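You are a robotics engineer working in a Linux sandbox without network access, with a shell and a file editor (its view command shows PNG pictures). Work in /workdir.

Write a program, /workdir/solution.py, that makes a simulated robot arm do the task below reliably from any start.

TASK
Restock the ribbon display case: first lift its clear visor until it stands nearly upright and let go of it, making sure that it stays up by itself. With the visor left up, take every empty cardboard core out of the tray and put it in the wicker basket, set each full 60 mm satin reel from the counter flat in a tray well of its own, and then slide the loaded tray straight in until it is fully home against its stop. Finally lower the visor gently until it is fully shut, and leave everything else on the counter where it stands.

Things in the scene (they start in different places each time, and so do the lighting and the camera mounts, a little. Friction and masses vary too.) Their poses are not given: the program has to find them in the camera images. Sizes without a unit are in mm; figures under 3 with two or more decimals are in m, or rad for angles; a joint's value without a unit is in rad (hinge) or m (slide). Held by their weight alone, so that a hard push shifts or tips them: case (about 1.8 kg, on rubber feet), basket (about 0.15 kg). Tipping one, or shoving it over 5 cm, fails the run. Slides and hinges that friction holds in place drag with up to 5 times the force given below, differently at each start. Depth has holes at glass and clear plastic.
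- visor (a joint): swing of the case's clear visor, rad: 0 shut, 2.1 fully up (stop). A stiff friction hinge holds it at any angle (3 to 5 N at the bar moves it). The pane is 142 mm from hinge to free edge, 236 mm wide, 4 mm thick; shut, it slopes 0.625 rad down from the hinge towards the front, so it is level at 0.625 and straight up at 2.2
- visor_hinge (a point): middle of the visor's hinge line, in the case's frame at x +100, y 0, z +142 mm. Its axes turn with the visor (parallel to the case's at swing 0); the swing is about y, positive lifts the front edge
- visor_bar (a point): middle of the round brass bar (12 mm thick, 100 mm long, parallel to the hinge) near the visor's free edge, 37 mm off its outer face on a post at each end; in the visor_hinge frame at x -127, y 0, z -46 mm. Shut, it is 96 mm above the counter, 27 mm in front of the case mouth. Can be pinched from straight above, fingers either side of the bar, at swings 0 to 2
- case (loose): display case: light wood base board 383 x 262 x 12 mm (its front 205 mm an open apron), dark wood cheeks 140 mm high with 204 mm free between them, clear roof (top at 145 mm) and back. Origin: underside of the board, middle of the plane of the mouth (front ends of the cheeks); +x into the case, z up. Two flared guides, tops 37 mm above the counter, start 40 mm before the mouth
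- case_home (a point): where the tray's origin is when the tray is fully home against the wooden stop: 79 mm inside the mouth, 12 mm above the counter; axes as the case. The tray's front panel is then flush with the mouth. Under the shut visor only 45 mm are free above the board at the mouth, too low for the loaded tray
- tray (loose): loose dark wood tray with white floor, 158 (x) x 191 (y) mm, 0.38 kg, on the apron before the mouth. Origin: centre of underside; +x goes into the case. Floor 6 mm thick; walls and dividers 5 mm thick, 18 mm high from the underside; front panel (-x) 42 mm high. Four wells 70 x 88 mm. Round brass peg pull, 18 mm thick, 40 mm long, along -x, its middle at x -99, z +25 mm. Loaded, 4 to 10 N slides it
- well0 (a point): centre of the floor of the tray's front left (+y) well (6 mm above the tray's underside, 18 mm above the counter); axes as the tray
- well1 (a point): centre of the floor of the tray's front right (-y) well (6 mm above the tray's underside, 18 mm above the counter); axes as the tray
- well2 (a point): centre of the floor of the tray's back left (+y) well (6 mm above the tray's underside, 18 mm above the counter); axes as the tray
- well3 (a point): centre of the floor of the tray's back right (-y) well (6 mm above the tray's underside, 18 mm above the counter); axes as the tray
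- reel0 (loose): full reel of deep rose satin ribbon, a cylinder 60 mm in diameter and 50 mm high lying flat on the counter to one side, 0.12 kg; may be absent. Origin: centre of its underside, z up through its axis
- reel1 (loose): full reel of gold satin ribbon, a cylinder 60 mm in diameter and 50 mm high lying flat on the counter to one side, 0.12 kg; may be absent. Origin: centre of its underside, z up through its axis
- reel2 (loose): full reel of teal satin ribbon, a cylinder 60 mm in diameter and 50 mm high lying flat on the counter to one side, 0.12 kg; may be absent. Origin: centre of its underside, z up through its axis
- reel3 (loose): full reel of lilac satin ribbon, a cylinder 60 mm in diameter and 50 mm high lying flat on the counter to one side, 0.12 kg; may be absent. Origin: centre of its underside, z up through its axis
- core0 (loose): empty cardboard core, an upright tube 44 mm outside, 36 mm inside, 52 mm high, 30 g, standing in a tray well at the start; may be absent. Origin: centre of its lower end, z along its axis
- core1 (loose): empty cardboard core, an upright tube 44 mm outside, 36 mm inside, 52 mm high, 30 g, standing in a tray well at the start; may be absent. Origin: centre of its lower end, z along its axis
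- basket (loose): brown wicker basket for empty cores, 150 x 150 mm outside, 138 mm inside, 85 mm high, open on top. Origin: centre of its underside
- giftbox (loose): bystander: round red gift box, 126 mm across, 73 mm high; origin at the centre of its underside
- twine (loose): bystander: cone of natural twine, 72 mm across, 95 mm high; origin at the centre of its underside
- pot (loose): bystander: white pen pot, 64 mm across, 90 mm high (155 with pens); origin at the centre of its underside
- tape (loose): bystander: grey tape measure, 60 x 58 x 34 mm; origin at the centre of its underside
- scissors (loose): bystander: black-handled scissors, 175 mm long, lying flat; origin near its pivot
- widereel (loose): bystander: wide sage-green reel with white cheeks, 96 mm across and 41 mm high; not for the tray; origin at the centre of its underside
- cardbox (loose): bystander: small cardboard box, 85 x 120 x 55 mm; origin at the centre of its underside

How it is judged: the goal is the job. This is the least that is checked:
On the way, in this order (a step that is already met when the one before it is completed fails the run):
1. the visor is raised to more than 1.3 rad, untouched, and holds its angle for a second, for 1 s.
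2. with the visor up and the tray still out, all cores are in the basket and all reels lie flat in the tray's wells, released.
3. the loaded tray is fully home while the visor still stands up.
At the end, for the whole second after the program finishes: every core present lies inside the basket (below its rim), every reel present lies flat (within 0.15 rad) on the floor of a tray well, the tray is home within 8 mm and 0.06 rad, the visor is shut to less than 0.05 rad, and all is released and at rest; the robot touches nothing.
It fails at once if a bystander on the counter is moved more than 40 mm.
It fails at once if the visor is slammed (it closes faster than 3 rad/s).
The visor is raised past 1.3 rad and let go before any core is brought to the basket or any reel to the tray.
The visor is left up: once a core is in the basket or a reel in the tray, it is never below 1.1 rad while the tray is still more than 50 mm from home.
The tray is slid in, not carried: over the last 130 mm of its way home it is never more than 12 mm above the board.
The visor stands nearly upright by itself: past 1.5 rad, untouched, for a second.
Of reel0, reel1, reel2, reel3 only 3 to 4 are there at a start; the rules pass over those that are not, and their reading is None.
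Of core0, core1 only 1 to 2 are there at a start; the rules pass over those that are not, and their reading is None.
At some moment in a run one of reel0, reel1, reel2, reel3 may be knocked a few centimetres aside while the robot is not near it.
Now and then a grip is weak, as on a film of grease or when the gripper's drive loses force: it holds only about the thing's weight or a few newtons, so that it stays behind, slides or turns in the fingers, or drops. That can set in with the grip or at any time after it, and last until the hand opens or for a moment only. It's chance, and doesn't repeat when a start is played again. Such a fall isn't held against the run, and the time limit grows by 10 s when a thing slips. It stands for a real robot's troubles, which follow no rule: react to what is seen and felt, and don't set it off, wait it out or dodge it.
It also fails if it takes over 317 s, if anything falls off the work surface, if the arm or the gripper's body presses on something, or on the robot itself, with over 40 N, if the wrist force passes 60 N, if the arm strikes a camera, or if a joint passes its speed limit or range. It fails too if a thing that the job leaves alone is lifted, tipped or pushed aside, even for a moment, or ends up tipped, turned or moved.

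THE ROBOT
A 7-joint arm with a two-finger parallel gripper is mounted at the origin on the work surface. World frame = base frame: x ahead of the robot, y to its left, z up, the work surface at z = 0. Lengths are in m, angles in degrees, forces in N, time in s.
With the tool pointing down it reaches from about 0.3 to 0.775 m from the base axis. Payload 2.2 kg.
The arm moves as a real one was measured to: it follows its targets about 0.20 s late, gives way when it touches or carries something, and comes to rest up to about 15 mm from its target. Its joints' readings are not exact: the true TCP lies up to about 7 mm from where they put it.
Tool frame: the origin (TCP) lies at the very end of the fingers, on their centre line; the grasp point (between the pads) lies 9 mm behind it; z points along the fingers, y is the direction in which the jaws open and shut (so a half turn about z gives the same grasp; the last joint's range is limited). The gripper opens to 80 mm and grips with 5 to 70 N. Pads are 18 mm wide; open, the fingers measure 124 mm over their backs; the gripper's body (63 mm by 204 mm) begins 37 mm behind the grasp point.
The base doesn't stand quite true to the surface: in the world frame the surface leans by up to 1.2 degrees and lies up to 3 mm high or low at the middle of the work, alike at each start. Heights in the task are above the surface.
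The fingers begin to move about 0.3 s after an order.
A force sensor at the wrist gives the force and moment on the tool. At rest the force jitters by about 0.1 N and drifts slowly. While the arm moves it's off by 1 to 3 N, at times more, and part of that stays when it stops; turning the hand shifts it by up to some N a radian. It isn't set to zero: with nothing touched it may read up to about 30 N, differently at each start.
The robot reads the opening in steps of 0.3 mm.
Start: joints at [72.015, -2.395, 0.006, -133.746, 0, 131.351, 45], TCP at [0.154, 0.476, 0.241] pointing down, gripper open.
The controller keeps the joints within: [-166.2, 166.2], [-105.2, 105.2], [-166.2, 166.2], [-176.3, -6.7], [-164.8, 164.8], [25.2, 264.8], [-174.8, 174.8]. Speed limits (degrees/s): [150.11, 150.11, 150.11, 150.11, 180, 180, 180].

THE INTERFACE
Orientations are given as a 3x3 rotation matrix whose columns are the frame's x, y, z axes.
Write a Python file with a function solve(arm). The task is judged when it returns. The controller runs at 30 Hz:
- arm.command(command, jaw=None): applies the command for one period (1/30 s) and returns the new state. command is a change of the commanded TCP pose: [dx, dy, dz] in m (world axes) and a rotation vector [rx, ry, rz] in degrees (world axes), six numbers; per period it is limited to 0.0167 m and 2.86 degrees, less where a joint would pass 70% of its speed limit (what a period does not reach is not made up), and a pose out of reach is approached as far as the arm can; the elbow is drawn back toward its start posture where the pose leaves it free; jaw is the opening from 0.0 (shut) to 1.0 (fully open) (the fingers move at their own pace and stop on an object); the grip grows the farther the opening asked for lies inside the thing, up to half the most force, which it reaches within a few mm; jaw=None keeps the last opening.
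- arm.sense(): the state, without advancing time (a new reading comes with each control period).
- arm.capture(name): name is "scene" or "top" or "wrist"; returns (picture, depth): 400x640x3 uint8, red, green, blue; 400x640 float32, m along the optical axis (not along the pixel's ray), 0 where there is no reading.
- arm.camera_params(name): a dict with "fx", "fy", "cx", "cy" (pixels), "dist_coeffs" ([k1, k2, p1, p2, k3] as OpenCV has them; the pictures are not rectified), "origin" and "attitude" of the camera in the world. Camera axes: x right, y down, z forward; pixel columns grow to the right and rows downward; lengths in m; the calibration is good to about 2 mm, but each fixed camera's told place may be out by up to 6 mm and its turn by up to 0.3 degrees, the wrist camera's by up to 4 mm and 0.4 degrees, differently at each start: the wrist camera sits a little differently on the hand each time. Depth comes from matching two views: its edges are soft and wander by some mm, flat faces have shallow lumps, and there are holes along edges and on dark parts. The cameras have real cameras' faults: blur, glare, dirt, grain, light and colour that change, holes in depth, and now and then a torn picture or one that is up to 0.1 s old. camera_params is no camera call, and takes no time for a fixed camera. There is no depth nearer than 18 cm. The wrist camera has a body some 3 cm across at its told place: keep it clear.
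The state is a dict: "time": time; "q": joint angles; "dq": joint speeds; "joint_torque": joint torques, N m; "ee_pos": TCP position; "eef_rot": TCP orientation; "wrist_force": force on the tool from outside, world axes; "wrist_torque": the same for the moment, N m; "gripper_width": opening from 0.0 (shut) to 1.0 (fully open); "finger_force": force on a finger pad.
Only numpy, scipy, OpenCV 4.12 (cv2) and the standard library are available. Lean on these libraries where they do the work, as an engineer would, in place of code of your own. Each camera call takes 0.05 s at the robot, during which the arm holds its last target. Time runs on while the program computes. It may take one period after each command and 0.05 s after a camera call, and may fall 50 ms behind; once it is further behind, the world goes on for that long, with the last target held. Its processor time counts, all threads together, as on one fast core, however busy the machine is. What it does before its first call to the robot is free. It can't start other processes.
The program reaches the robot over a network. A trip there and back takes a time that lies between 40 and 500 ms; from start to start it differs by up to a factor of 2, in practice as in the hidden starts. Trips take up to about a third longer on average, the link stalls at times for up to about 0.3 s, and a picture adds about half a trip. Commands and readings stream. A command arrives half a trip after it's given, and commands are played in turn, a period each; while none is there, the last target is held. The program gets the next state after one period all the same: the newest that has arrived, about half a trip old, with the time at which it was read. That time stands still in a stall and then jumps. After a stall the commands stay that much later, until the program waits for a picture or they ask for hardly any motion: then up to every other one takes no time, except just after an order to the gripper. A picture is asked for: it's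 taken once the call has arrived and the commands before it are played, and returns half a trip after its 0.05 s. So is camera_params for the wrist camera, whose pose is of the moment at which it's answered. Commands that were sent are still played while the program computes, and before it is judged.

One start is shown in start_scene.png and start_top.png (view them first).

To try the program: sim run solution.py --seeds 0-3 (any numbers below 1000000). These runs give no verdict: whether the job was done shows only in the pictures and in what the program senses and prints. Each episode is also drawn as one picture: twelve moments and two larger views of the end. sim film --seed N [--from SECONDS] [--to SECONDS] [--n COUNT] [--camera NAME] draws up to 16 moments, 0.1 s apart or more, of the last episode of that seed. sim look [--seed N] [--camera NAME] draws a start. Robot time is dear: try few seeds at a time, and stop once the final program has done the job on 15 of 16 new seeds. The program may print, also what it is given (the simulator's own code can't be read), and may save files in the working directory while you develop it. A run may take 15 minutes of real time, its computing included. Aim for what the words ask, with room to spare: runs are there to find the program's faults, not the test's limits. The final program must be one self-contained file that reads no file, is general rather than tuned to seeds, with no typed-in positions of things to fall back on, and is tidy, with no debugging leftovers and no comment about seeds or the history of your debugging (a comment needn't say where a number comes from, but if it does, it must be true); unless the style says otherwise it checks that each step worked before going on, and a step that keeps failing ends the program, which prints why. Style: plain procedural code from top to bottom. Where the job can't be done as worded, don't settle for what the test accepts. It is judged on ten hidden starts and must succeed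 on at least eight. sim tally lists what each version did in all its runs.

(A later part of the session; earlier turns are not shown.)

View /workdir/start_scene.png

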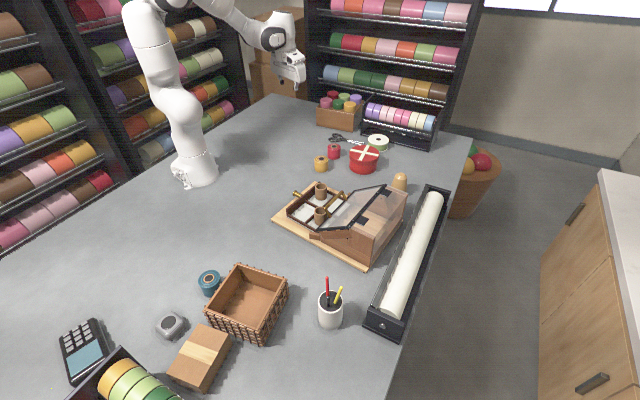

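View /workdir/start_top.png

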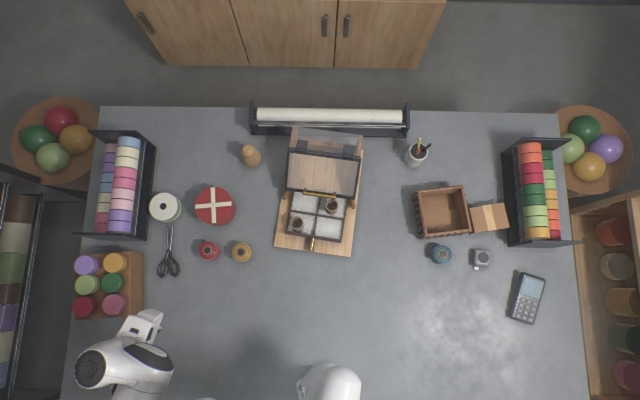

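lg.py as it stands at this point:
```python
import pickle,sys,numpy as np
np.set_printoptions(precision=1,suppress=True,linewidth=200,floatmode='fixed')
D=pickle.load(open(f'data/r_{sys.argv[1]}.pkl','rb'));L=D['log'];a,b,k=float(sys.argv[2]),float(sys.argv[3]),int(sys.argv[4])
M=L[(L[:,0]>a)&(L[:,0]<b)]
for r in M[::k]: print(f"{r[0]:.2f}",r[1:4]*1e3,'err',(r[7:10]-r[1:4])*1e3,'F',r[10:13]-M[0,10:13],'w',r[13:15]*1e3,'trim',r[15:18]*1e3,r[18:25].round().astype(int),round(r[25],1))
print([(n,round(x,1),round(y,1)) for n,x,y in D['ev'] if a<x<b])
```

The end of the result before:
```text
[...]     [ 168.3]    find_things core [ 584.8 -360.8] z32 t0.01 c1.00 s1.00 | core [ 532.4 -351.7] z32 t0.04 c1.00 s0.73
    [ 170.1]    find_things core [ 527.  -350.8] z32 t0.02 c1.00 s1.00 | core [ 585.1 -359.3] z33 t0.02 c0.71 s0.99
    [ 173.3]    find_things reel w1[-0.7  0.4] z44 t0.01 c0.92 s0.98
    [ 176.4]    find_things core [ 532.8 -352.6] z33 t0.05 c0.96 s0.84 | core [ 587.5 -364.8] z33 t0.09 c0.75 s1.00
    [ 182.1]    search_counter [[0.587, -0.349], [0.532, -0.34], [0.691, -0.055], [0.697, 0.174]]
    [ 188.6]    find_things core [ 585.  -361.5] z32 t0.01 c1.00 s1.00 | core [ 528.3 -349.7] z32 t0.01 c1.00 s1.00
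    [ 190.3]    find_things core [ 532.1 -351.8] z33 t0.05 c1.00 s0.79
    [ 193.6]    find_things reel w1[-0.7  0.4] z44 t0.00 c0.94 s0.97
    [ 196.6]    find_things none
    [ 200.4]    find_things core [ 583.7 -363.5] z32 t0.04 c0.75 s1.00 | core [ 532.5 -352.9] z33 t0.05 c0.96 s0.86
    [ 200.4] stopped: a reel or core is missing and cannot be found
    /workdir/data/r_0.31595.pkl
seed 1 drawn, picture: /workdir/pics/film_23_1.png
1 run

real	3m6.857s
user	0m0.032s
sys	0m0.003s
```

```bash
cd /workdir; python3 lg.py 0.31595 12 23 5 | cut -c1-400; python3 lg.py 0.31595 82 105 8
```

```bash
cd /workdir; sim film --seed 1 --from 13 --to 23 --n 12
```

```text
12.03 [603.0  23.6 112.1] err [ 2.0  0.3 -1.9] F [0.0 0.0 0.0] w [28.0 28.0] trim [ 1.4  0.2 10.2] [   4   24   -1 -122    2  156  -52] 0.0
12.20 [603.0  23.6 112.1] err [ 2.0  0.3 -1.9] F [-0.1  0.2 -0.1] w [28.0 28.0] trim [ 0.8  0.1 10.8] [   4   24   -1 -122    2  156  -52] 0.0
12.37 [603.0  23.6 112.1] err [ 2.0  0.3 -1.9] F [-0.1  0.1  0.0] w [28.0 28.0] trim [ 0.2 -0.0 11.3] [   4   24   -1 -122    2  156  -52] 0.0
12.53 [603.0  23.6 112.1] err [ 2.0  0.3 -1.9] F [-0.2  0.0  0.2] w [28.0 28.0] trim [-0.4 -0.1 11.9] [   4   24   -1 -122    2  156  -52] 0.0
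12.70 [603.0  23.6 112.1] err [ 2.0  0.3 -1.9] F [-0.2  0.1  0.4] w [28.0 28.0] trim [-0.9 -0.2 12.4] [   3   24   -1 -122    2  156  -52] 0.0
12.86 [603.0  23.6 112.1] err [ 2.1  0.3 -1.7] F [-0.3  0.2  0.2] w [28.0 28.0] trim [-0.9 -0.2 12.4] [   3   24   -1 -122    2  156  -52] 0.0
13.03 [603.7  23.7 108.2] err [1.5 0.2 2.5] F [-0.1  0.1  0.3] w [28.0 28.0] trim [-0.9 -0.2 12.4] [   3   24   -1 -122    2  156  -52] 0.0
13.20 [604.9  23.8 101.7] err [0.4 0.1 9.0] F [-0.3  0.0  0.3] w [28.0 28.0] trim [-0.9 -0.2 12.4] [   3   24   -1 -122    2  156  -52] 0.0
13.37 [606.0  24.0  95.3] err [-0.8  0.1 15.1] F [0.0 0.3 0.7] w [28.0 28.0] trim [-0.9 -0.2 12.4] [   3   24   -1 -122    2  156  -52] 0.0
13.53 [607.1  24.2  88.9] err [-3.3  0.0 17.8] F [-0.0  0.3 -0.0] w [28.0 28.0] trim [-0.9 -0.2 12.4] [   3   24   -1 -122    2  156  -52] 0.0
13.70 [607.3  24.2  87.5] err [-5.3 -0.0 12.3] F [-0.2  0.2 -0.4] w [28.0 28.0] trim [-0.9 -0.2 12.4] [   3   25   -1 -122    2  156  -52] 0.0
13.87 [607.3  24.2  87.5] err [-5.9  0.1  6.8] F [ 0.1  0.5 -0.3] w [28.0 28.0] trim [-0.9 -0.2 12.4] [   3   26   -1 -122    2  156  -52] 0.0
14.03 [607.3  24.2  87.5] err [-6.1  0.1  5.5] F [-0.2  0.5 -0.1] w [28.0 28.0] trim [-0.9 -0.2 12.4] [   3   26   -1 -122    2  156  -52] 0.0
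14.19 [607.3  24.2  87.5] err [-5.8  0.1  5.8] F [-0.1  0.4  0.3] w [28.0 28.0] trim [-0.9 -0.2 12.4] [   3   26   -1 -122    2  156  -52] 0.0
14.37 [607.3  24.2  87.5] err [-5.7  0.2  5.8] F [-0.3  0.4  0.1] w [28.0 28.0] trim [ 0.8 -0.2 10.6] [   3   26   -1 -122    2  156  -52] 0.0
14.53 [607.3  24.2  87.5] err [-5.4  0.2  5.8] F [-0.5  0.6  0.1] w [28.0 28.0] trim [ 2.5 -0.3  8.9] [   3   26    0 -122    2  156  -52] 0.0
14.70 [607.3  24.2  87.5] err [-4.3  0.1  4.8] F [0.1 0.5 0.2] w [28.0 28.0] trim [ 4.0 -0.3  7.2] [   3   26    0 -122    2  156  -52] 0.0
14.86 [607.3  24.2  87.5] err [-2.9  0.1  3.1] F [-0.1  0.4  0.5] w [28.0 28.0] trim [ 5.2 -0.3  6.0] [   3   27    0 -122    2  156  -52] 0.0
15.03 [607.3  24.2  87.5] err [-1.5  0.1  1.4] F [-0.1 -0.1  0.2] w [28.0 28.0] trim [ 5.9 -0.4  5.2] [   3   27    0 -121    2  157  -52] 0.0
15.19 [607.3  24.2  87.5] err [-0.4  0.0  0.1] F [-0.4 -0.0 -0.0] w [28.0 28.0] trim [ 6.2 -0.4  5.0] [   3   27    0 -121    2  157  -52] 0.0
15.36 [607.3  24.2  87.5] err [ 0.4  0.0 -0.5] F [-0.1  0.1  0.1] w [28.0  0.0] trim [ 6.2 -0.4  5.0] [   3   27    0 -121    2  157  -52] 0.0
15.53 [607.3  24.2  87.5] err [ 0.7  0.1 -0.7] F [-0.2  0.2  0.1] w [28.0  0.0] trim [ 6.2 -0.4  5.0] [   3   27    0 -121    2  157  -52] 0.0
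15.70 [607.3  24.2  87.5] err [ 0.8  0.1 -0.7] F [-0.2 -0.0 -0.0] w [28.0  0.0] trim [ 6.2 -0.4  5.0] [   3   27    0 -121    2  157  -52] 0.0
15.87 [607.3  24.2  87.5] err [ 0.8  0.1 -0.6] F [-0.3  0.0  0.1] w [15.7  0.0] trim [ 6.2 -0.4  5.0] [   3   27    0 -121    2  157  -52] 0.0
16.02 [607.3  24.2  87.5] err [ 0.4  0.1 -0.9] F [-6.7 -0.2  5.6] w [10.9  0.0] trim [ 6.2 -0.4  5.0] [   3   27    0 -121    2  156  -52] 35.0
16.19 [606.8  24.1  88.2] err [ 0.9  0.1 -1.6] F [-6.6 -0.3  5.6] w [10.9  0.0] trim [ 6.2 -0.4  5.0] [   3   27    0 -121    2  156  -52] 35.0
16.36 [605.0  23.9  91.8] err [ 2.6  0.4 -5.2] F [-6.6 -0.2  5.5] w [10.9  0.0] trim [ 6.2 -0.4  5.0] [   3   27    0 -121    2  156  -52] 35.0
16.52 [602.5  23.5  98.8] err [  5.2   0.7 -12.1] F [-6.1 -0.1  3.8] w [10.9  0.0] trim [ 6.2 -0.4  5.0] [   2   27    0 -121    2  156  -52] 35.0
16.70 [599.7  23.1 108.9] err [  8.0   1.1 -22.1] F [-4.8  0.1 -0.4] w [10.9  0.0] trim [ 6.2 -0.4  5.0] [   2   27    0 -121    2  156  -52] 35.0
16.87 [597.7  22.8 119.9] err [ 10.1   1.4 -32.9] F [-1.7  0.3 -6.6] w [10.9  0.0] trim [ 6.2 -0.4  5.0] [   2   27    0 -121    2  156  -52] 35.0
17.03 [596.7  22.7 131.0] err [ 10.9   1.5 -43.2] F [-0.5  0.2 -9.8] w [10.9  0.0] trim [ 6.2 -0.4  5.0] [   2   27    0 -121    2  156  -52] 35.0
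17.20 [596.5  22.7 142.2] err [  9.4   1.2 -49.2] F [ -1.2   0.5 -12.1] w [10.9  0.0] trim [ 6.2 -0.4  5.0] [   2   27    0 -121    2  155  -52] 35.0
17.37 [597.1  22.8 153.4] err [  6.6   0.7 -52.2] F [ -2.4  -0.7 -12.8] w [10.9  0.0] trim [ 6.2 -0.4  5.0] [   2   25    0 -121    2  154  -52] 35.0
17.52 [598.4  22.9 164.6] err [  3.3   0.1 -53.8] F [ -3.5  -0.5 -11.6] w [10.9  0.0] trim [ 6.2 -0.4  5.0] [   2   24    0 -121    2  152  -52] 35.0
17.70 [600.6  23.2 175.7] err [ -0.4  -0.5 -53.5] F [ -4.7   0.1 -12.0] w [10.9  0.0] trim [ 6.2 -0.4  5.0] [   2   23    0 -121    2  150  -52] 35.0
17.86 [603.7  23.7 186.6] err [ -4.2  -1.0 -53.8] F [ -3.3  -0.7 -10.8] w [10.9  0.0] trim [ 6.2 -0.4  5.0] [   2   21    0 -121    2  149  -52] 35.0
18.03 [608.3  24.3 197.4] err [ -8.5  -1.7 -52.5] F [ -3.8  -0.7 -10.8] w [10.9  0.0] trim [ 6.2 -0.4  5.0] [   2   20    0 -121    2  148  -52] 35.0
18.20 [613.9  25.1 207.6] err [-12.9  -2.3 -51.6] F [ -4.3  -1.5 -10.3] w [10.9  0.0] trim [ 6.2 -0.4  5.0] [   2   19    0 -121    2  146  -52] 35.0
18.37 [620.1  26.0 217.4] err [-16.9  -2.9 -50.7] F [ -5.6  -1.2 -10.5] w [10.9  0.0] trim [ 6.2 -0.4  5.0] [   2   18    0 -120    2  144  -52] 35.0
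18.53 [627.2  27.0 226.7] err [-19.5  -3.2 -49.3] F [-7.5 -1.0 -8.5] w [10.9  0.0] trim [ 6.2 -0.4  5.0] [   2   18    0 -119    2  143  -52] 35.0
18.70 [635.1  28.1 235.4] err [-21.2  -3.4 -47.7] F [-6.2 -1.1 -9.3] w [10.9  0.0] trim [ 6.2 -0.4  5.0] [   2   18    0 -117    2  141  -52] 35.0
18.87 [643.8  29.3 243.3] err [-23.4  -3.7 -44.9] F [-6.6 -0.9 -8.1] w [10.9  0.0] trim [ 6.2 -0.4  5.0] [   2   18    0 -115    2  139  -52] 35.0
19.03 [653.3  30.6 250.5] err [-26.5  -4.1 -41.0] F [-6.4 -0.6 -9.3] w [10.9  0.0] trim [ 6.2 -0.4  5.0] [   2   18    0 -113    2  137  -52] 35.0
19.20 [663.2  32.0 256.9] err [-29.6  -4.4 -36.9] F [-6.9 -1.0 -9.1] w [10.9  0.0] trim [ 6.2 -0.4  5.0] [   2   18    0 -111    2  136  -52] 35.0
19.36 [673.6  33.5 262.3] err [-32.5  -4.8 -34.4] F [-7.3 -0.8 -8.6] w [10.9  0.0] trim [ 6.2 -0.4  5.0] [   2   19    0 -109    2  134  -52] 35.0
19.53 [684.6  35.0 266.8] err [-33.5  -5.0 -32.4] F [-14.0  -1.1  -2.1] w [10.9  0.0] trim [ 6.2 -0.4  5.0] [   2   20    0 -106    2  132  -52] 35.0
19.69 [695.5  36.6 270.6] err [-36.7  -5.4 -28.6] F [-10.4  -0.9  -5.5] w [10.9  0.0] trim [ 6.2 -0.4  5.0] [   2   21    0 -104    2  130  -52] 35.0
19.87 [707.0  38.2 273.4] err [-38.2  -5.5 -23.0] F [-10.2  -0.7  -5.2] w [10.9  0.0] trim [ 6.2 -0.4  5.0] [   2   22    0 -101    2  128  -52] 35.0
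20.03 [718.6  39.8 275.1] err [-39.6  -5.6 -17.6] F [-11.7  -0.4  -3.3] w [10.9  0.0] trim [ 6.2 -0.4  5.0] [  2  23   0 -97   2 127 -52] 35.0
20.20 [730.3  41.5 276.0] err [-40.1  -5.5 -12.2] F [-13.6   0.4   2.4] w [10.9  0.0] trim [ 6.2 -0.4  5.0] [  2  25   0 -94   2 125 -52] 35.0
20.36 [740.1  42.9 276.6] err [-38.7  -5.2  -7.6] F [-12.3  -0.1   0.9] w [10.9  0.0] trim [ 6.2 -0.4  5.0] [  2  27   0 -90   2 123 -52] 35.0
20.53 [747.7  43.9 276.5] err [-33.8  -4.3  -3.3] F [-13.2   0.0   6.1] w [10.9  0.0] trim [ 6.2 -0.4  5.0] [  3  29   0 -87   2 122 -52] 35.0
20.70 [752.9  44.7 276.5] err [-28.3  -3.4  -0.6] F [-10.5  -0.1   3.2] w [10.6  0.0] trim [ 6.2 -0.4  5.0] [  3  31   0 -83   2 121 -51] 35.1
20.87 [756.2  45.1 276.5] err [-22.8  -2.5   0.8] F [-11.4  -0.6   3.9] w [10.6  0.0] trim [ 6.2 -0.4  5.0] [  3  32   0 -80   2 120 -51] 34.1
21.03 [734.5  42.8 277.5] err [5.5 0.9 0.6] F [-10.5   0.1   4.4] w [10.6  0.0] trim [ 6.2 -0.4  5.0] [  3  34   0 -78   2 119 -51] 33.2
21.20 [734.5  42.8 277.5] err [6.9 1.1 0.7] F [-9.0  0.2  4.9] w [10.6  0.0] trim [ 6.2 -0.4  5.0] [  3  34   0 -78   2 119 -51] 33.1
21.36 [741.5  43.9 278.2] err [-0.0  0.0 -0.0] F [-9.0  0.1  4.8] w [10.6 28.0] trim [ 6.2 -0.4  5.0] [  3  34   0 -78   2 119 -51] 33.1
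21.52 [741.5  43.9 278.2] err [-0.0  0.0 -0.0] F [-9.0  0.0  4.9] w [10.6 28.0] trim [ 6.2 -0.4  5.0] [  3  34   0 -78   2 119 -51] 33.1
21.70 [741.5  43.9 278.2] err [2.4 0.1 0.4] F [-0.2  0.0  0.8] w [18.8 28.0] trim [ 6.2 -0.4  5.0] [  3  34   0 -78   2 120 -51] 0.0
21.86 [741.5  43.9 278.2] err [ 5.2  0.2 -2.4] F [-0.2  0.3  0.5] w [27.7 28.0] trim [ 6.2 -0.4  5.0] [  3  35   0 -77   2 120 -51] 0.0
22.03 [741.5  43.9 278.2] err [ 6.2  0.2 -3.9] F [-0.3  0.3 -0.2] w [28.0 28.0] trim [ 6.2 -0.4  5.0] [  3  35   0 -77   2 120 -51] 0.0
22.19 [741.2  43.9 279.5] err [ 6.7  0.2 -4.8] F [-0.2  0.4  0.1] w [28.0 28.0] trim [ 6.2 -0.4  5.0] [  3  35   0 -77   2 120 -51] 0.0
22.36 [738.8  43.5 293.6] err [  9.4   0.6 -18.5] F [-0.3  0.2  0.1] w [28.0 28.0] trim [ 6.2 -0.4  5.0] [  3  35   0 -77   2 120 -51] 0.0
22.52 [735.4  43.0 312.8] err [ 14.3   1.1 -34.5] F [-3.9 -0.5 -3.6] w [28.0 28.0] trim [ 6.2 -0.4  5.0] [  3  35   0 -77   2 120 -51] 2.6
22.70 [732.1  42.6 332.1] err [ 18.2   1.7 -47.0] F [-0.3 -0.6 -1.0] w [28.0 28.0] trim [ 6.2 -0.4  5.0] [  3  35   0 -76   2 119 -51] 0.0
22.86 [728.7  42.1 351.3] err [ 22.6   2.2 -44.0] F [0.9 0.9 0.7] w [28.0 28.0] trim [ 6.2 -0.4  5.0] [  3  34   0 -75   2 118 -51] 0.0
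[('feel_towards', 12.7, 13.9), ('settle', 13.9, 15.2), ('set_jaw', 15.3, 16.1), ('swing_bar', 16.1, 21.2), ('set_jaw', 21.2, 22.0)]
82.03 [ 400.2 -244.8  210.0] err [ 0.0 -0.4 -1.5] F [0.0 0.0 0.0] w [80.0 80.0] trim [-3.7 -5.8  5.5] [ -24   -8   -8 -149    4  151   25] 0.0
82.64 [ 400.2 -244.9  210.0] err [ 1.3 -0.6 -3.3] F [-0.3 -0.2  0.2] w [80.0 74.0] trim [-3.7 -5.8  5.5] [ -24   -8   -8 -148    4  151   25] 0.0
82.91 [ 404.6 -248.9  190.0] err [-3.2  3.4 16.5] F [-0.2 -0.3  0.5] w [80.0 74.0] trim [-3.7 -5.8  5.5] [ -24   -8   -7 -148    4  151   25] 0.0
83.17 [ 415.8 -258.9  139.8] err [-12.3   9.9  51.8] F [-0.5  0.2  1.0] w [74.2 74.0] trim [-3.7 -5.8  5.5] [ -25   -5   -7 -148    5  154   22] 0.0
83.43 [ 426.5 -264.8   90.1] err [-15.9   8.4  55.7] F [-0.4 -0.0 -0.6] w [73.8 74.0] trim [-3.7 -5.8  5.5] [ -25    3   -6 -147   12  160   13] 0.0
83.61 [ 431.7 -265.6   65.7] err [-13.7   4.0  46.6] F [-0.3  0.2  0.5] w [73.8 74.0] trim [-3.7 -5.8  5.5] [ -27    9   -4 -145   16  164    8] 0.0
83.97 [ 431.7 -265.6   65.4] err [-2.8 -0.1 -0.4] F [-0.1 -0.1  0.0] w [73.8 74.0] trim [-3.7 -5.8  5.5] [ -30   18    0 -142   18  169    5] 0.0
84.24 [ 431.7 -265.6   65.4] err [ 0.2 -1.6 -2.2] F [-0.5 -0.1  0.5] w [73.8 74.0] trim [-3.7 -5.8  5.5] [ -31   19    1 -141   18  169    5] 0.0
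84.50 [ 431.7 -265.6   65.4] err [ 0.6 -1.7 -1.9] F [-0.3 -0.1  0.1] w [73.8 74.0] trim [-3.9 -5.4  6.0] [ -32   19    1 -141   18  169    5] 0.0
84.78 [ 431.7 -265.6   65.4] err [ 0.9 -1.5 -1.8] F [-0.2 -0.1  0.1] w [73.8 74.0] trim [-4.2 -4.7  6.9] [ -32   19    2 -141   18  169    5] 0.0
85.03 [ 431.7 -265.6   65.4] err [ 1.3 -1.0 -1.7] F [-0.1 -0.1  0.2] w [73.8 74.0] trim [-4.7 -4.0  7.8] [ -33   19    2 -141   18  169    5] 0.0
85.31 [ 431.7 -265.6   65.4] err [ 1.6 -0.8 -1.6] F [-0.1 -0.1  0.2] w [73.8 74.0] trim [-5.5 -3.6  8.5] [ -33   19    3 -141   18  169    5] 0.0
85.57 [ 431.7 -265.6   65.4] err [ 1.5 -1.2 -1.5] F [-0.2 -0.3  0.3] w [73.8 74.0] trim [-6.2 -3.1  9.3] [ -34   19    3 -141   18  169    5] 0.0
85.83 [ 431.7 -265.6   65.4] err [ 1.5 -1.6 -1.4] F [-0.3 -0.2  0.2] w [73.8 74.0] trim [-7.0 -2.5 10.0] [ -34   19    4 -141   17  169    5] 0.0
86.11 [ 431.7 -265.6   65.4] err [ 1.6 -1.5 -1.3] F [-0.4 -0.2  0.2] w [73.8 74.0] trim [-7.7 -1.7 10.7] [ -35   19    4 -141   17  169    6] 0.0
86.37 [ 431.7 -265.6   65.4] err [ 1.9 -1.3 -1.2] F [-0.3 -0.1  0.2] w [73.8 74.0] trim [-8.5 -1.0 11.3] [ -35   19    5 -141   16  169    6] 0.0
86.63 [ 431.8 -265.6   65.1] err [ 2.1 -1.1 -0.8] F [-0.3 -0.2  0.0] w [73.8 74.0] trim [-8.5 -1.0 11.3] [ -36   19    5 -141   16  169    6] 0.0
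86.91 [ 434.0 -265.9   54.5] err [-0.1 -0.9 10.0] F [-0.4 -0.4  0.0] w [73.8 74.0] trim [-8.5 -1.0 11.3] [ -36   19    5 -141   15  169    7] 0.0
87.17 [ 436.7 -266.3   41.9] err [-2.4 -0.3 21.5] F [-0.4 -0.7  0.5] w [73.8 74.0] trim [-8.5 -1.0 11.3] [ -36   19    6 -141   15  170    7] 0.0
87.43 [ 439.3 -266.7   29.5] err [-6.0  1.6 23.6] F [0.7 0.1 0.5] w [73.8 74.0] trim [-8.5 -1.0 11.3] [ -37   21    6 -141   15  171    7] 0.0
87.71 [ 440.0 -266.8   26.3] err [-7.9  3.4 13.4] F [-0.7 -0.3  0.2] w [73.8 74.0] trim [-8.5 -1.0 11.3] [ -37   23    6 -141   14  173    7] 0.0
87.97 [ 440.0 -266.8   26.3] err [-6.2  3.1  5.5] F [-0.2 -0.1  0.3] w [73.8 74.0] trim [-8.5 -1.0 11.3] [ -37   24    7 -140   14  174    8] 0.0
88.24 [ 440.0 -266.8   26.3] err [-5.2  2.4  5.0] F [-0.1 -0.1  0.2] w [73.8 74.0] trim [-8.5 -1.0 11.3] [ -37   24    7 -140   13  174    8] 0.0
88.50 [ 440.0 -266.8   26.3] err [-5.1  2.3  5.2] F [-0.1 -0.1  0.4] w [73.8 74.0] trim [-6.1 -2.2  8.8] [ -38   24    7 -140   13  174    9] 0.0
88.77 [ 440.0 -266.8   26.3] err [-4.0  1.8  4.6] F [ 0.1 -0.2  0.5] w [73.8 74.0] trim [-3.8 -3.2  6.4] [ -38   25    7 -140   12  174    9] 0.0
89.03 [ 440.0 -266.8   26.3] err [-1.8  0.9  2.2] F [-0.4 -0.1  0.2] w [73.8 74.0] trim [-2.3 -3.9  4.7] [ -38   25    7 -139   12  174    9] 0.0
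89.31 [ 440.0 -266.8   26.3] err [ 0.1 -0.0 -0.2] F [ 0.0 -0.3  0.2] w [73.8  0.0] trim [-1.9 -4.1  4.2] [ -38   26    7 -139   11  174   10] 0.0
89.58 [ 440.0 -266.8   26.3] err [ 1.1 -0.6 -1.4] F [-0.2 -0.1  0.2] w [73.8  0.0] trim [-1.9 -4.1  4.2] [ -38   26    7 -139   11  174   10] 0.0
89.84 [ 440.0 -266.8   26.3] err [ 1.3 -0.7 -1.6] F [-0.1  0.0  0.4] w [67.0  0.0] trim [-1.9 -4.1  4.2] [ -38   26    7 -139   10  174   10] 0.0
90.10 [ 440.0 -266.8   26.3] err [ 1.4 -0.7 -1.5] F [-0.6  0.4  0.4] w [58.8  0.0] trim [-1.9 -4.1  4.2] [ -38   26    7 -139   10  174   11] 35.0
90.37 [ 440.0 -266.8   34.6] err [ 1.4 -0.7 -9.8] F [-0.6  0.3  0.6] w [58.8  0.0] trim [-1.9 -4.1  4.2] [ -38   26    7 -139   10  174   11] 35.0
90.64 [ 440.0 -266.8   65.8] err [  1.7  -0.8 -40.8] F [-0.2 -0.1 -1.4] w [58.8  0.0] trim [-1.9 -4.1  4.2] [ -39   26    7 -139    9  174   11] 35.0
90.90 [ 440.0 -266.8   97.4] err [  7.3  -3.4 -59.0] F [ 0.1 -0.5 -2.0] w [58.8  0.0] trim [-1.9 -4.1  4.2] [ -39   25    8 -138    9  173   11] 35.0
91.17 [ 440.0 -266.8  123.7] err [ 13.2  -6.5 -50.9] F [-0.2  0.8 -0.5] w [58.8  0.0] trim [-1.9 -4.1  4.2] [ -39   20    8 -138    9  169   12] 35.0
91.44 [ 440.0 -266.8  125.0] err [ 15.6  -7.7 -19.8] F [-0.5  0.0  0.4] w [58.8  0.0] trim [-1.9 -4.1  4.2] [ -39   15    8 -139    9  164   12] 35.0
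91.70 [ 440.0 -251.7  125.0] err [ 13.4 -21.5  -9.1] F [-0.2 -0.1 -0.7] w [58.8  0.0] trim [-1.9 -4.1  4.2] [ -39   13    8 -139    9  163   12] 35.0
91.97 [ 440.0 -201.6  125.0] err [ 10.7 -66.8 -12.0] F [-0.0 -1.2 -1.1] w [58.8  0.0] trim [-1.9 -4.1  4.2] [ -39   13    8 -140    9  163   12] 35.0
92.23 [ 440.0 -149.4  125.0] err [ 12.8 -78.3 -14.3] F [-0.5 -1.1 -1.1] w [58.8  0.0] trim [-1.9 -4.1  4.2] [ -37   12   10 -142    9  163   14] 35.0
92.51 [440.0 -97.2 125.0] err [ 14.3 -71.4 -13.1] F [-0.9 -0.8 -1.4] w [58.8  0.0] trim [-1.9 -4.1  4.2] [ -32    9   12 -147    9  164   17] 35.0
92.78 [440.8 -45.9 125.0] err [ 11.9 -70.0 -12.4] F [ 0.7 -0.2 -1.3] w [58.8  0.0] trim [-1.9 -4.1  4.2] [ -28    7   14 -150    9  166   20] 35.0
93.04 [472.7 -25.5 125.0] err [-20.8 -37.4 -11.7] F [ 0.5 -0.4 -0.5] w [58.8  0.0] trim [-1.9 -4.1  4.2] [ -23    5   15 -152    9  166   24] 35.0
93.30 [524.9 -25.5 125.0] err [-64.9  -2.6  -7.4] F [-1.5 -0.4 -2.4] w [58.8  0.0] trim [-1.9 -4.1  4.2] [ -19    5   15 -152    5  167   29] 35.0
93.57 [577.1 -25.5 125.0] err [-75.4  -1.3   2.8] F [ 0.3 -2.5 -1.0] w [58.8  0.0] trim [-1.9 -4.1  4.2] [ -17    9   13 -145    1  165   33] 35.0
93.84 [609.0 -25.5 106.6] err [-54.1  -3.0  20.9] F [-0.1 -0.7 -0.3] w [58.8  0.0] trim [-1.9 -4.1  4.2] [ -14   15   11 -135   -1  161   34] 35.0
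94.10 [609.8 -25.5  88.3] err [-12.3  -2.5  30.4] F [ 0.8 -0.3  0.6] w [58.8  0.0] trim [-1.9 -4.1  4.2] [ -12   22    9 -126   -2  159   35] 35.0
94.37 [609.8 -25.5  88.3] err [-4.3 -2.9 -1.6] F [-0.2 -0.9 -1.7] w [58.8  0.0] trim [-1.9 -4.1  4.2] [ -11   27    8 -123   -2  159   35] 35.0
94.64 [609.8 -25.5  88.3] err [-1.6 -3.2 -7.2] F [-0.1  0.0 -0.9] w [58.8  0.0] trim [-1.9 -4.1  4.2] [ -10   28    7 -122   -2  160   35] 35.0
94.91 [609.8 -25.5  88.3] err [-0.4 -3.4 -6.4] F [ 0.2 -0.4 -1.0] w [58.8  0.0] trim [-1.9 -3.9  4.5] [ -10   28    7 -122   -2  160   35] 35.0
95.17 [609.8 -25.5  88.3] err [-0.4 -3.6 -6.6] F [ 0.3 -0.3 -0.9] w [58.8  0.0] trim [-1.7 -2.3  7.7] [ -10   28    6 -122   -2  160   35] 35.0
95.43 [609.8 -25.5  88.3] err [ 0.7 -2.7 -5.8] F [-0.1 -0.4 -0.8] w [58.8  0.0] trim [-1.7 -0.7 10.7] [  -9   28    6 -122   -2  160   35] 35.0
95.70 [609.8 -25.5  88.3] err [ 2.3 -1.1 -4.7] F [-0.1 -0.7 -1.2] w [58.8  0.0] trim [-2.4  0.3 13.2] [  -9   28    6 -121   -2  160   35] 35.0
95.97 [609.8 -25.5  88.3] err [ 3.3 -0.2 -4.0] F [ 0.2 -0.5 -1.1] w [58.8  0.0] trim [-3.8  0.6 15.3] [  -8   28    6 -121   -2  160   35] 35.0
96.24 [609.8 -25.5  88.3] err [ 3.9 -0.1 -2.4] F [-0.1 -0.6 -1.3] w [58.8  0.0] trim [-5.4  0.7 17.0] [  -8   28    5 -121   -2  160   35] 35.0
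96.51 [609.8 -25.5  88.3] err [ 4.6 -0.4 -0.4] F [-0.0 -0.4 -1.0] w [58.8  0.0] trim [-7.4  0.8 17.7] [  -8   28    5 -121   -2  160   35] 35.0
96.77 [609.8 -25.5  88.3] err [ 5.1 -0.4  0.8] F [-0.1 -0.5 -0.9] w [58.8  0.0] trim [-9.8  1.0 17.6] [  -8   28    5 -121   -2  160   35] 35.0
97.04 [609.8 -25.5  88.3] err [ 4.8 -0.1  1.0] F [-0.1 -0.2 -0.8] w [58.8  0.0] trim [-10.7   1.0  17.4] [  -7   28    5 -121   -1  160   35] 35.0
97.30 [609.8 -25.5  82.6] err [3.2 0.0 6.3] F [-0.0 -0.7 -1.3] w [58.8  0.0] trim [-10.7   1.0  17.4] [  -7   27    5 -122   -1  160   35] 35.0
97.57 [609.8 -25.5  73.5] err [ 1.8  0.1 14.4] F [ 0.2 -0.4 -0.4] w [58.8  0.0] trim [-10.7   1.0  17.4] [  -7   27    4 -122   -1  160   35] 35.0
97.83 [609.8 -25.5  64.5] err [-2.3  0.2 19.7] F [-0.0  0.2 -1.4] w [58.8  0.0] trim [-10.7   1.0  17.4] [  -7   27    4 -122   -1  160   35] 35.0
98.11 [609.8 -25.5  63.3] err [-4.0  0.4 13.6] F [ 0.8 -0.4 -1.1] w [58.8  0.0] trim [-10.7   1.0  17.4] [  -7   28    4 -122   -1  160   35] 35.0
98.38 [609.8 -25.5  63.3] err [-4.8  0.4  7.7] F [ 0.2 -0.4 -1.1] w [58.8  0.0] trim [-10.7   1.0  17.4] [  -7   29    4 -122   -1  161   35] 35.0
98.64 [609.8 -25.5  63.3] err [-4.7  0.5  7.7] F [ 0.1 -0.4 -1.0] w [58.8  0.0] trim [-9.6  0.9 15.6] [  -6   29    4 -122   -1  161   35] 35.0
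98.90 [609.8 -25.5  63.3] err [-4.7  0.5  7.6] F [-0.1 -0.7 -0.9] w [58.8  0.0] trim [-7.3  0.7 11.9] [  -6   29    4 -122   -1  161   35] 35.0
99.17 [609.8 -25.5  63.3] err [-5.0  0.4  4.8] F [ 0.0 -0.8 -0.7] w [58.8  0.0] trim [-5.0  0.5  8.7] [  -6   29    4 -122   -1  161   35] 35.0
99.43 [609.8 -25.5  63.3] err [-5.5  0.3  1.0] F [-0.1 -0.5 -0.9] w [58.8  0.0] trim [-2.5  0.3  7.2] [  -6   30    3 -122   -1  162   35] 35.0
99.71 [609.8 -25.5  63.3] err [-3.6  0.2 -0.9] F [ 0.2 -0.5 -1.5] w [58.8  0.0] trim [-0.1  0.2  7.2] [  -6   30    3 -122   -1  162   35] 35.0
99.97 [609.8 -25.5  63.3] err [-0.7 -0.0 -1.3] F [ 0.2 -0.7 -1.0] w [58.8  0.0] trim [1.0 0.1 7.8] [  -6   31    3 -121   -1  162   35] 35.0
100.23 [609.8 -25.5  63.3] err [ 1.3 -0.1 -1.1] F [ 0.3 -0.4 -1.1] w [58.8  0.0] trim [0.9 0.1 8.4] [  -6   31    3 -121    0  162   35] 35.0
100.51 [609.8 -25.5  63.3] err [ 1.9 -0.0 -0.8] F [-0.1 -0.4 -1.0] w [58.8  0.0] trim [0.0 0.2 8.8] [  -6   31    3 -121    0  162   35] 35.0
100.77 [609.8 -25.5  63.0] err [ 1.9  0.0 -0.5] F [-0.1 -0.3 -1.1] w [58.8  0.0] trim [0.0 0.2 8.8] [  -6   31    3 -121    0  162   35] 35.0
101.03 [609.8 -25.5  57.5] err [1.9 0.0 4.9] F [-0.0 -0.3 -0.8] w [58.8  0.0] trim [0.0 0.2 8.8] [  -6   31    3 -121    0  162   35] 35.0
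101.30 [609.8 -25.5  51.7] err [0.4 0.2 6.6] F [ 0.2 -0.5 -1.0] w [58.8  0.0] trim [0.0 0.2 8.8] [  -6   31    3 -121    0  162   35] 35.0
101.57 [609.8 -25.5  45.9] err [-0.4  0.3  6.3] F [ 0.2 -1.0 -1.4] w [58.8  0.0] trim [0.0 0.2 8.8] [  -6   32    3 -121    0  163   35] 35.0
101.83 [609.8 -25.5  40.2] err [-0.4  0.3  6.3] F [-0.2 -0.4 -0.7] w [58.8  0.0] trim [0.0 0.2 8.8] [  -6   33    3 -121    0  163   35] 35.0
102.11 [609.8 -25.5  42.3] err [0.1 0.4 0.0] F [-0.9 -0.0  1.6] w [58.8 72.0] trim [0.0 0.2 8.8] [  -6   33    3 -120    0  164   35] 35.0
102.37 [609.8 -25.5  42.3] err [0.7 0.3 0.3] F [ 0.3 -0.2 -0.9] w [58.8 72.0] trim [0.0 0.2 8.8] [  -6   33    3 -120    0  164   35] 35.0
102.63 [609.8 -25.5  42.3] err [2.0 0.3 1.3] F [ 0.1 -0.7  0.2] w [71.4 72.0] trim [0.0 0.2 8.8] [  -6   33    3 -120    0  164   35] 0.0
102.90 [609.8 -25.5  42.3] err [2.2 0.3 1.5] F [ 0.1 -0.4  0.1] w [72.1 72.0] trim [0.0 0.2 8.8] [  -6   33    3 -120    0  164   35] 0.0
103.17 [607.3 -25.8  54.3] err [  4.8   0.6 -10.6] F [-0.1 -0.4  0.1] w [72.1 72.0] trim [0.0 0.2 8.8] [  -6   33    3 -120    0  164   35] 0.0
103.44 [602.4 -26.4  77.4] err [ 12.4   0.9 -28.7] F [-0.0  0.1 -0.4] w [72.1 72.0] trim [0.0 0.2 8.8] [  -6   33    3 -120    0  164   35] 0.0
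103.71 [601.6 -26.5  81.4] err [ 18.3   0.1 -11.2] F [ 0.2 -0.7  1.2] w [72.1 80.0] trim [0.0 0.2 8.8] [  -6   31    3 -120    0  162   35] 0.0
103.97 [601.2 -26.5  92.9] err [ 16.8   0.0 -14.9] F [ 0.1 -0.2  0.2] w [72.1 80.0] trim [0.0 0.2 8.8] [  -6   29    3 -121    0  162   35] 0.0
104.24 [581.9 -26.5 145.7] err [ 35.8  -0.2 -59.5] F [ 0.2  0.4 -0.4] w [80.0 80.0] trim [0.0 0.2 8.8] [  -6   28    3 -121    0  161   35] 0.0
104.51 [541.3 -18.4 196.7] err [ 65.9  -8.7 -60.3] F [ 0.9  0.5 -0.3] w [80.0 80.0] trim [0.0 0.2 8.8] [  -6   21    3 -124    0  156   35] 0.0
104.77 [530.1  10.0 210.0] err [ 41.3 -31.0 -18.2] F [ 0.3 -1.1  0.6] w [80.0 80.0] trim [0.0 0.2 8.8] [  -5   10    3 -130    1  151   35] 0.0
[('find_things', 82.3, 82.3), ('plan_grasp', 82.3, 82.3), ('settle', 83.8, 86.4), ('feel_towards', 86.4, 88.0), ('settle', 88.0, 89.3), ('set_jaw', 89.3, 90.1), ('pick_up', 82.3, 90.1), ('settle', 94.2, 96.9), ('feel_towards', 96.9, 98.2), ('settle', 98.2, 100.5), ('feel_towards', 100.5, 102.0), ('set_jaw', 102.0, 102.8), ('put_down', 90.1, 103.6)]
```

```text
picture: /workdir/pics/part_0_1.png
```

View /workdir/pics/part_0_1.png

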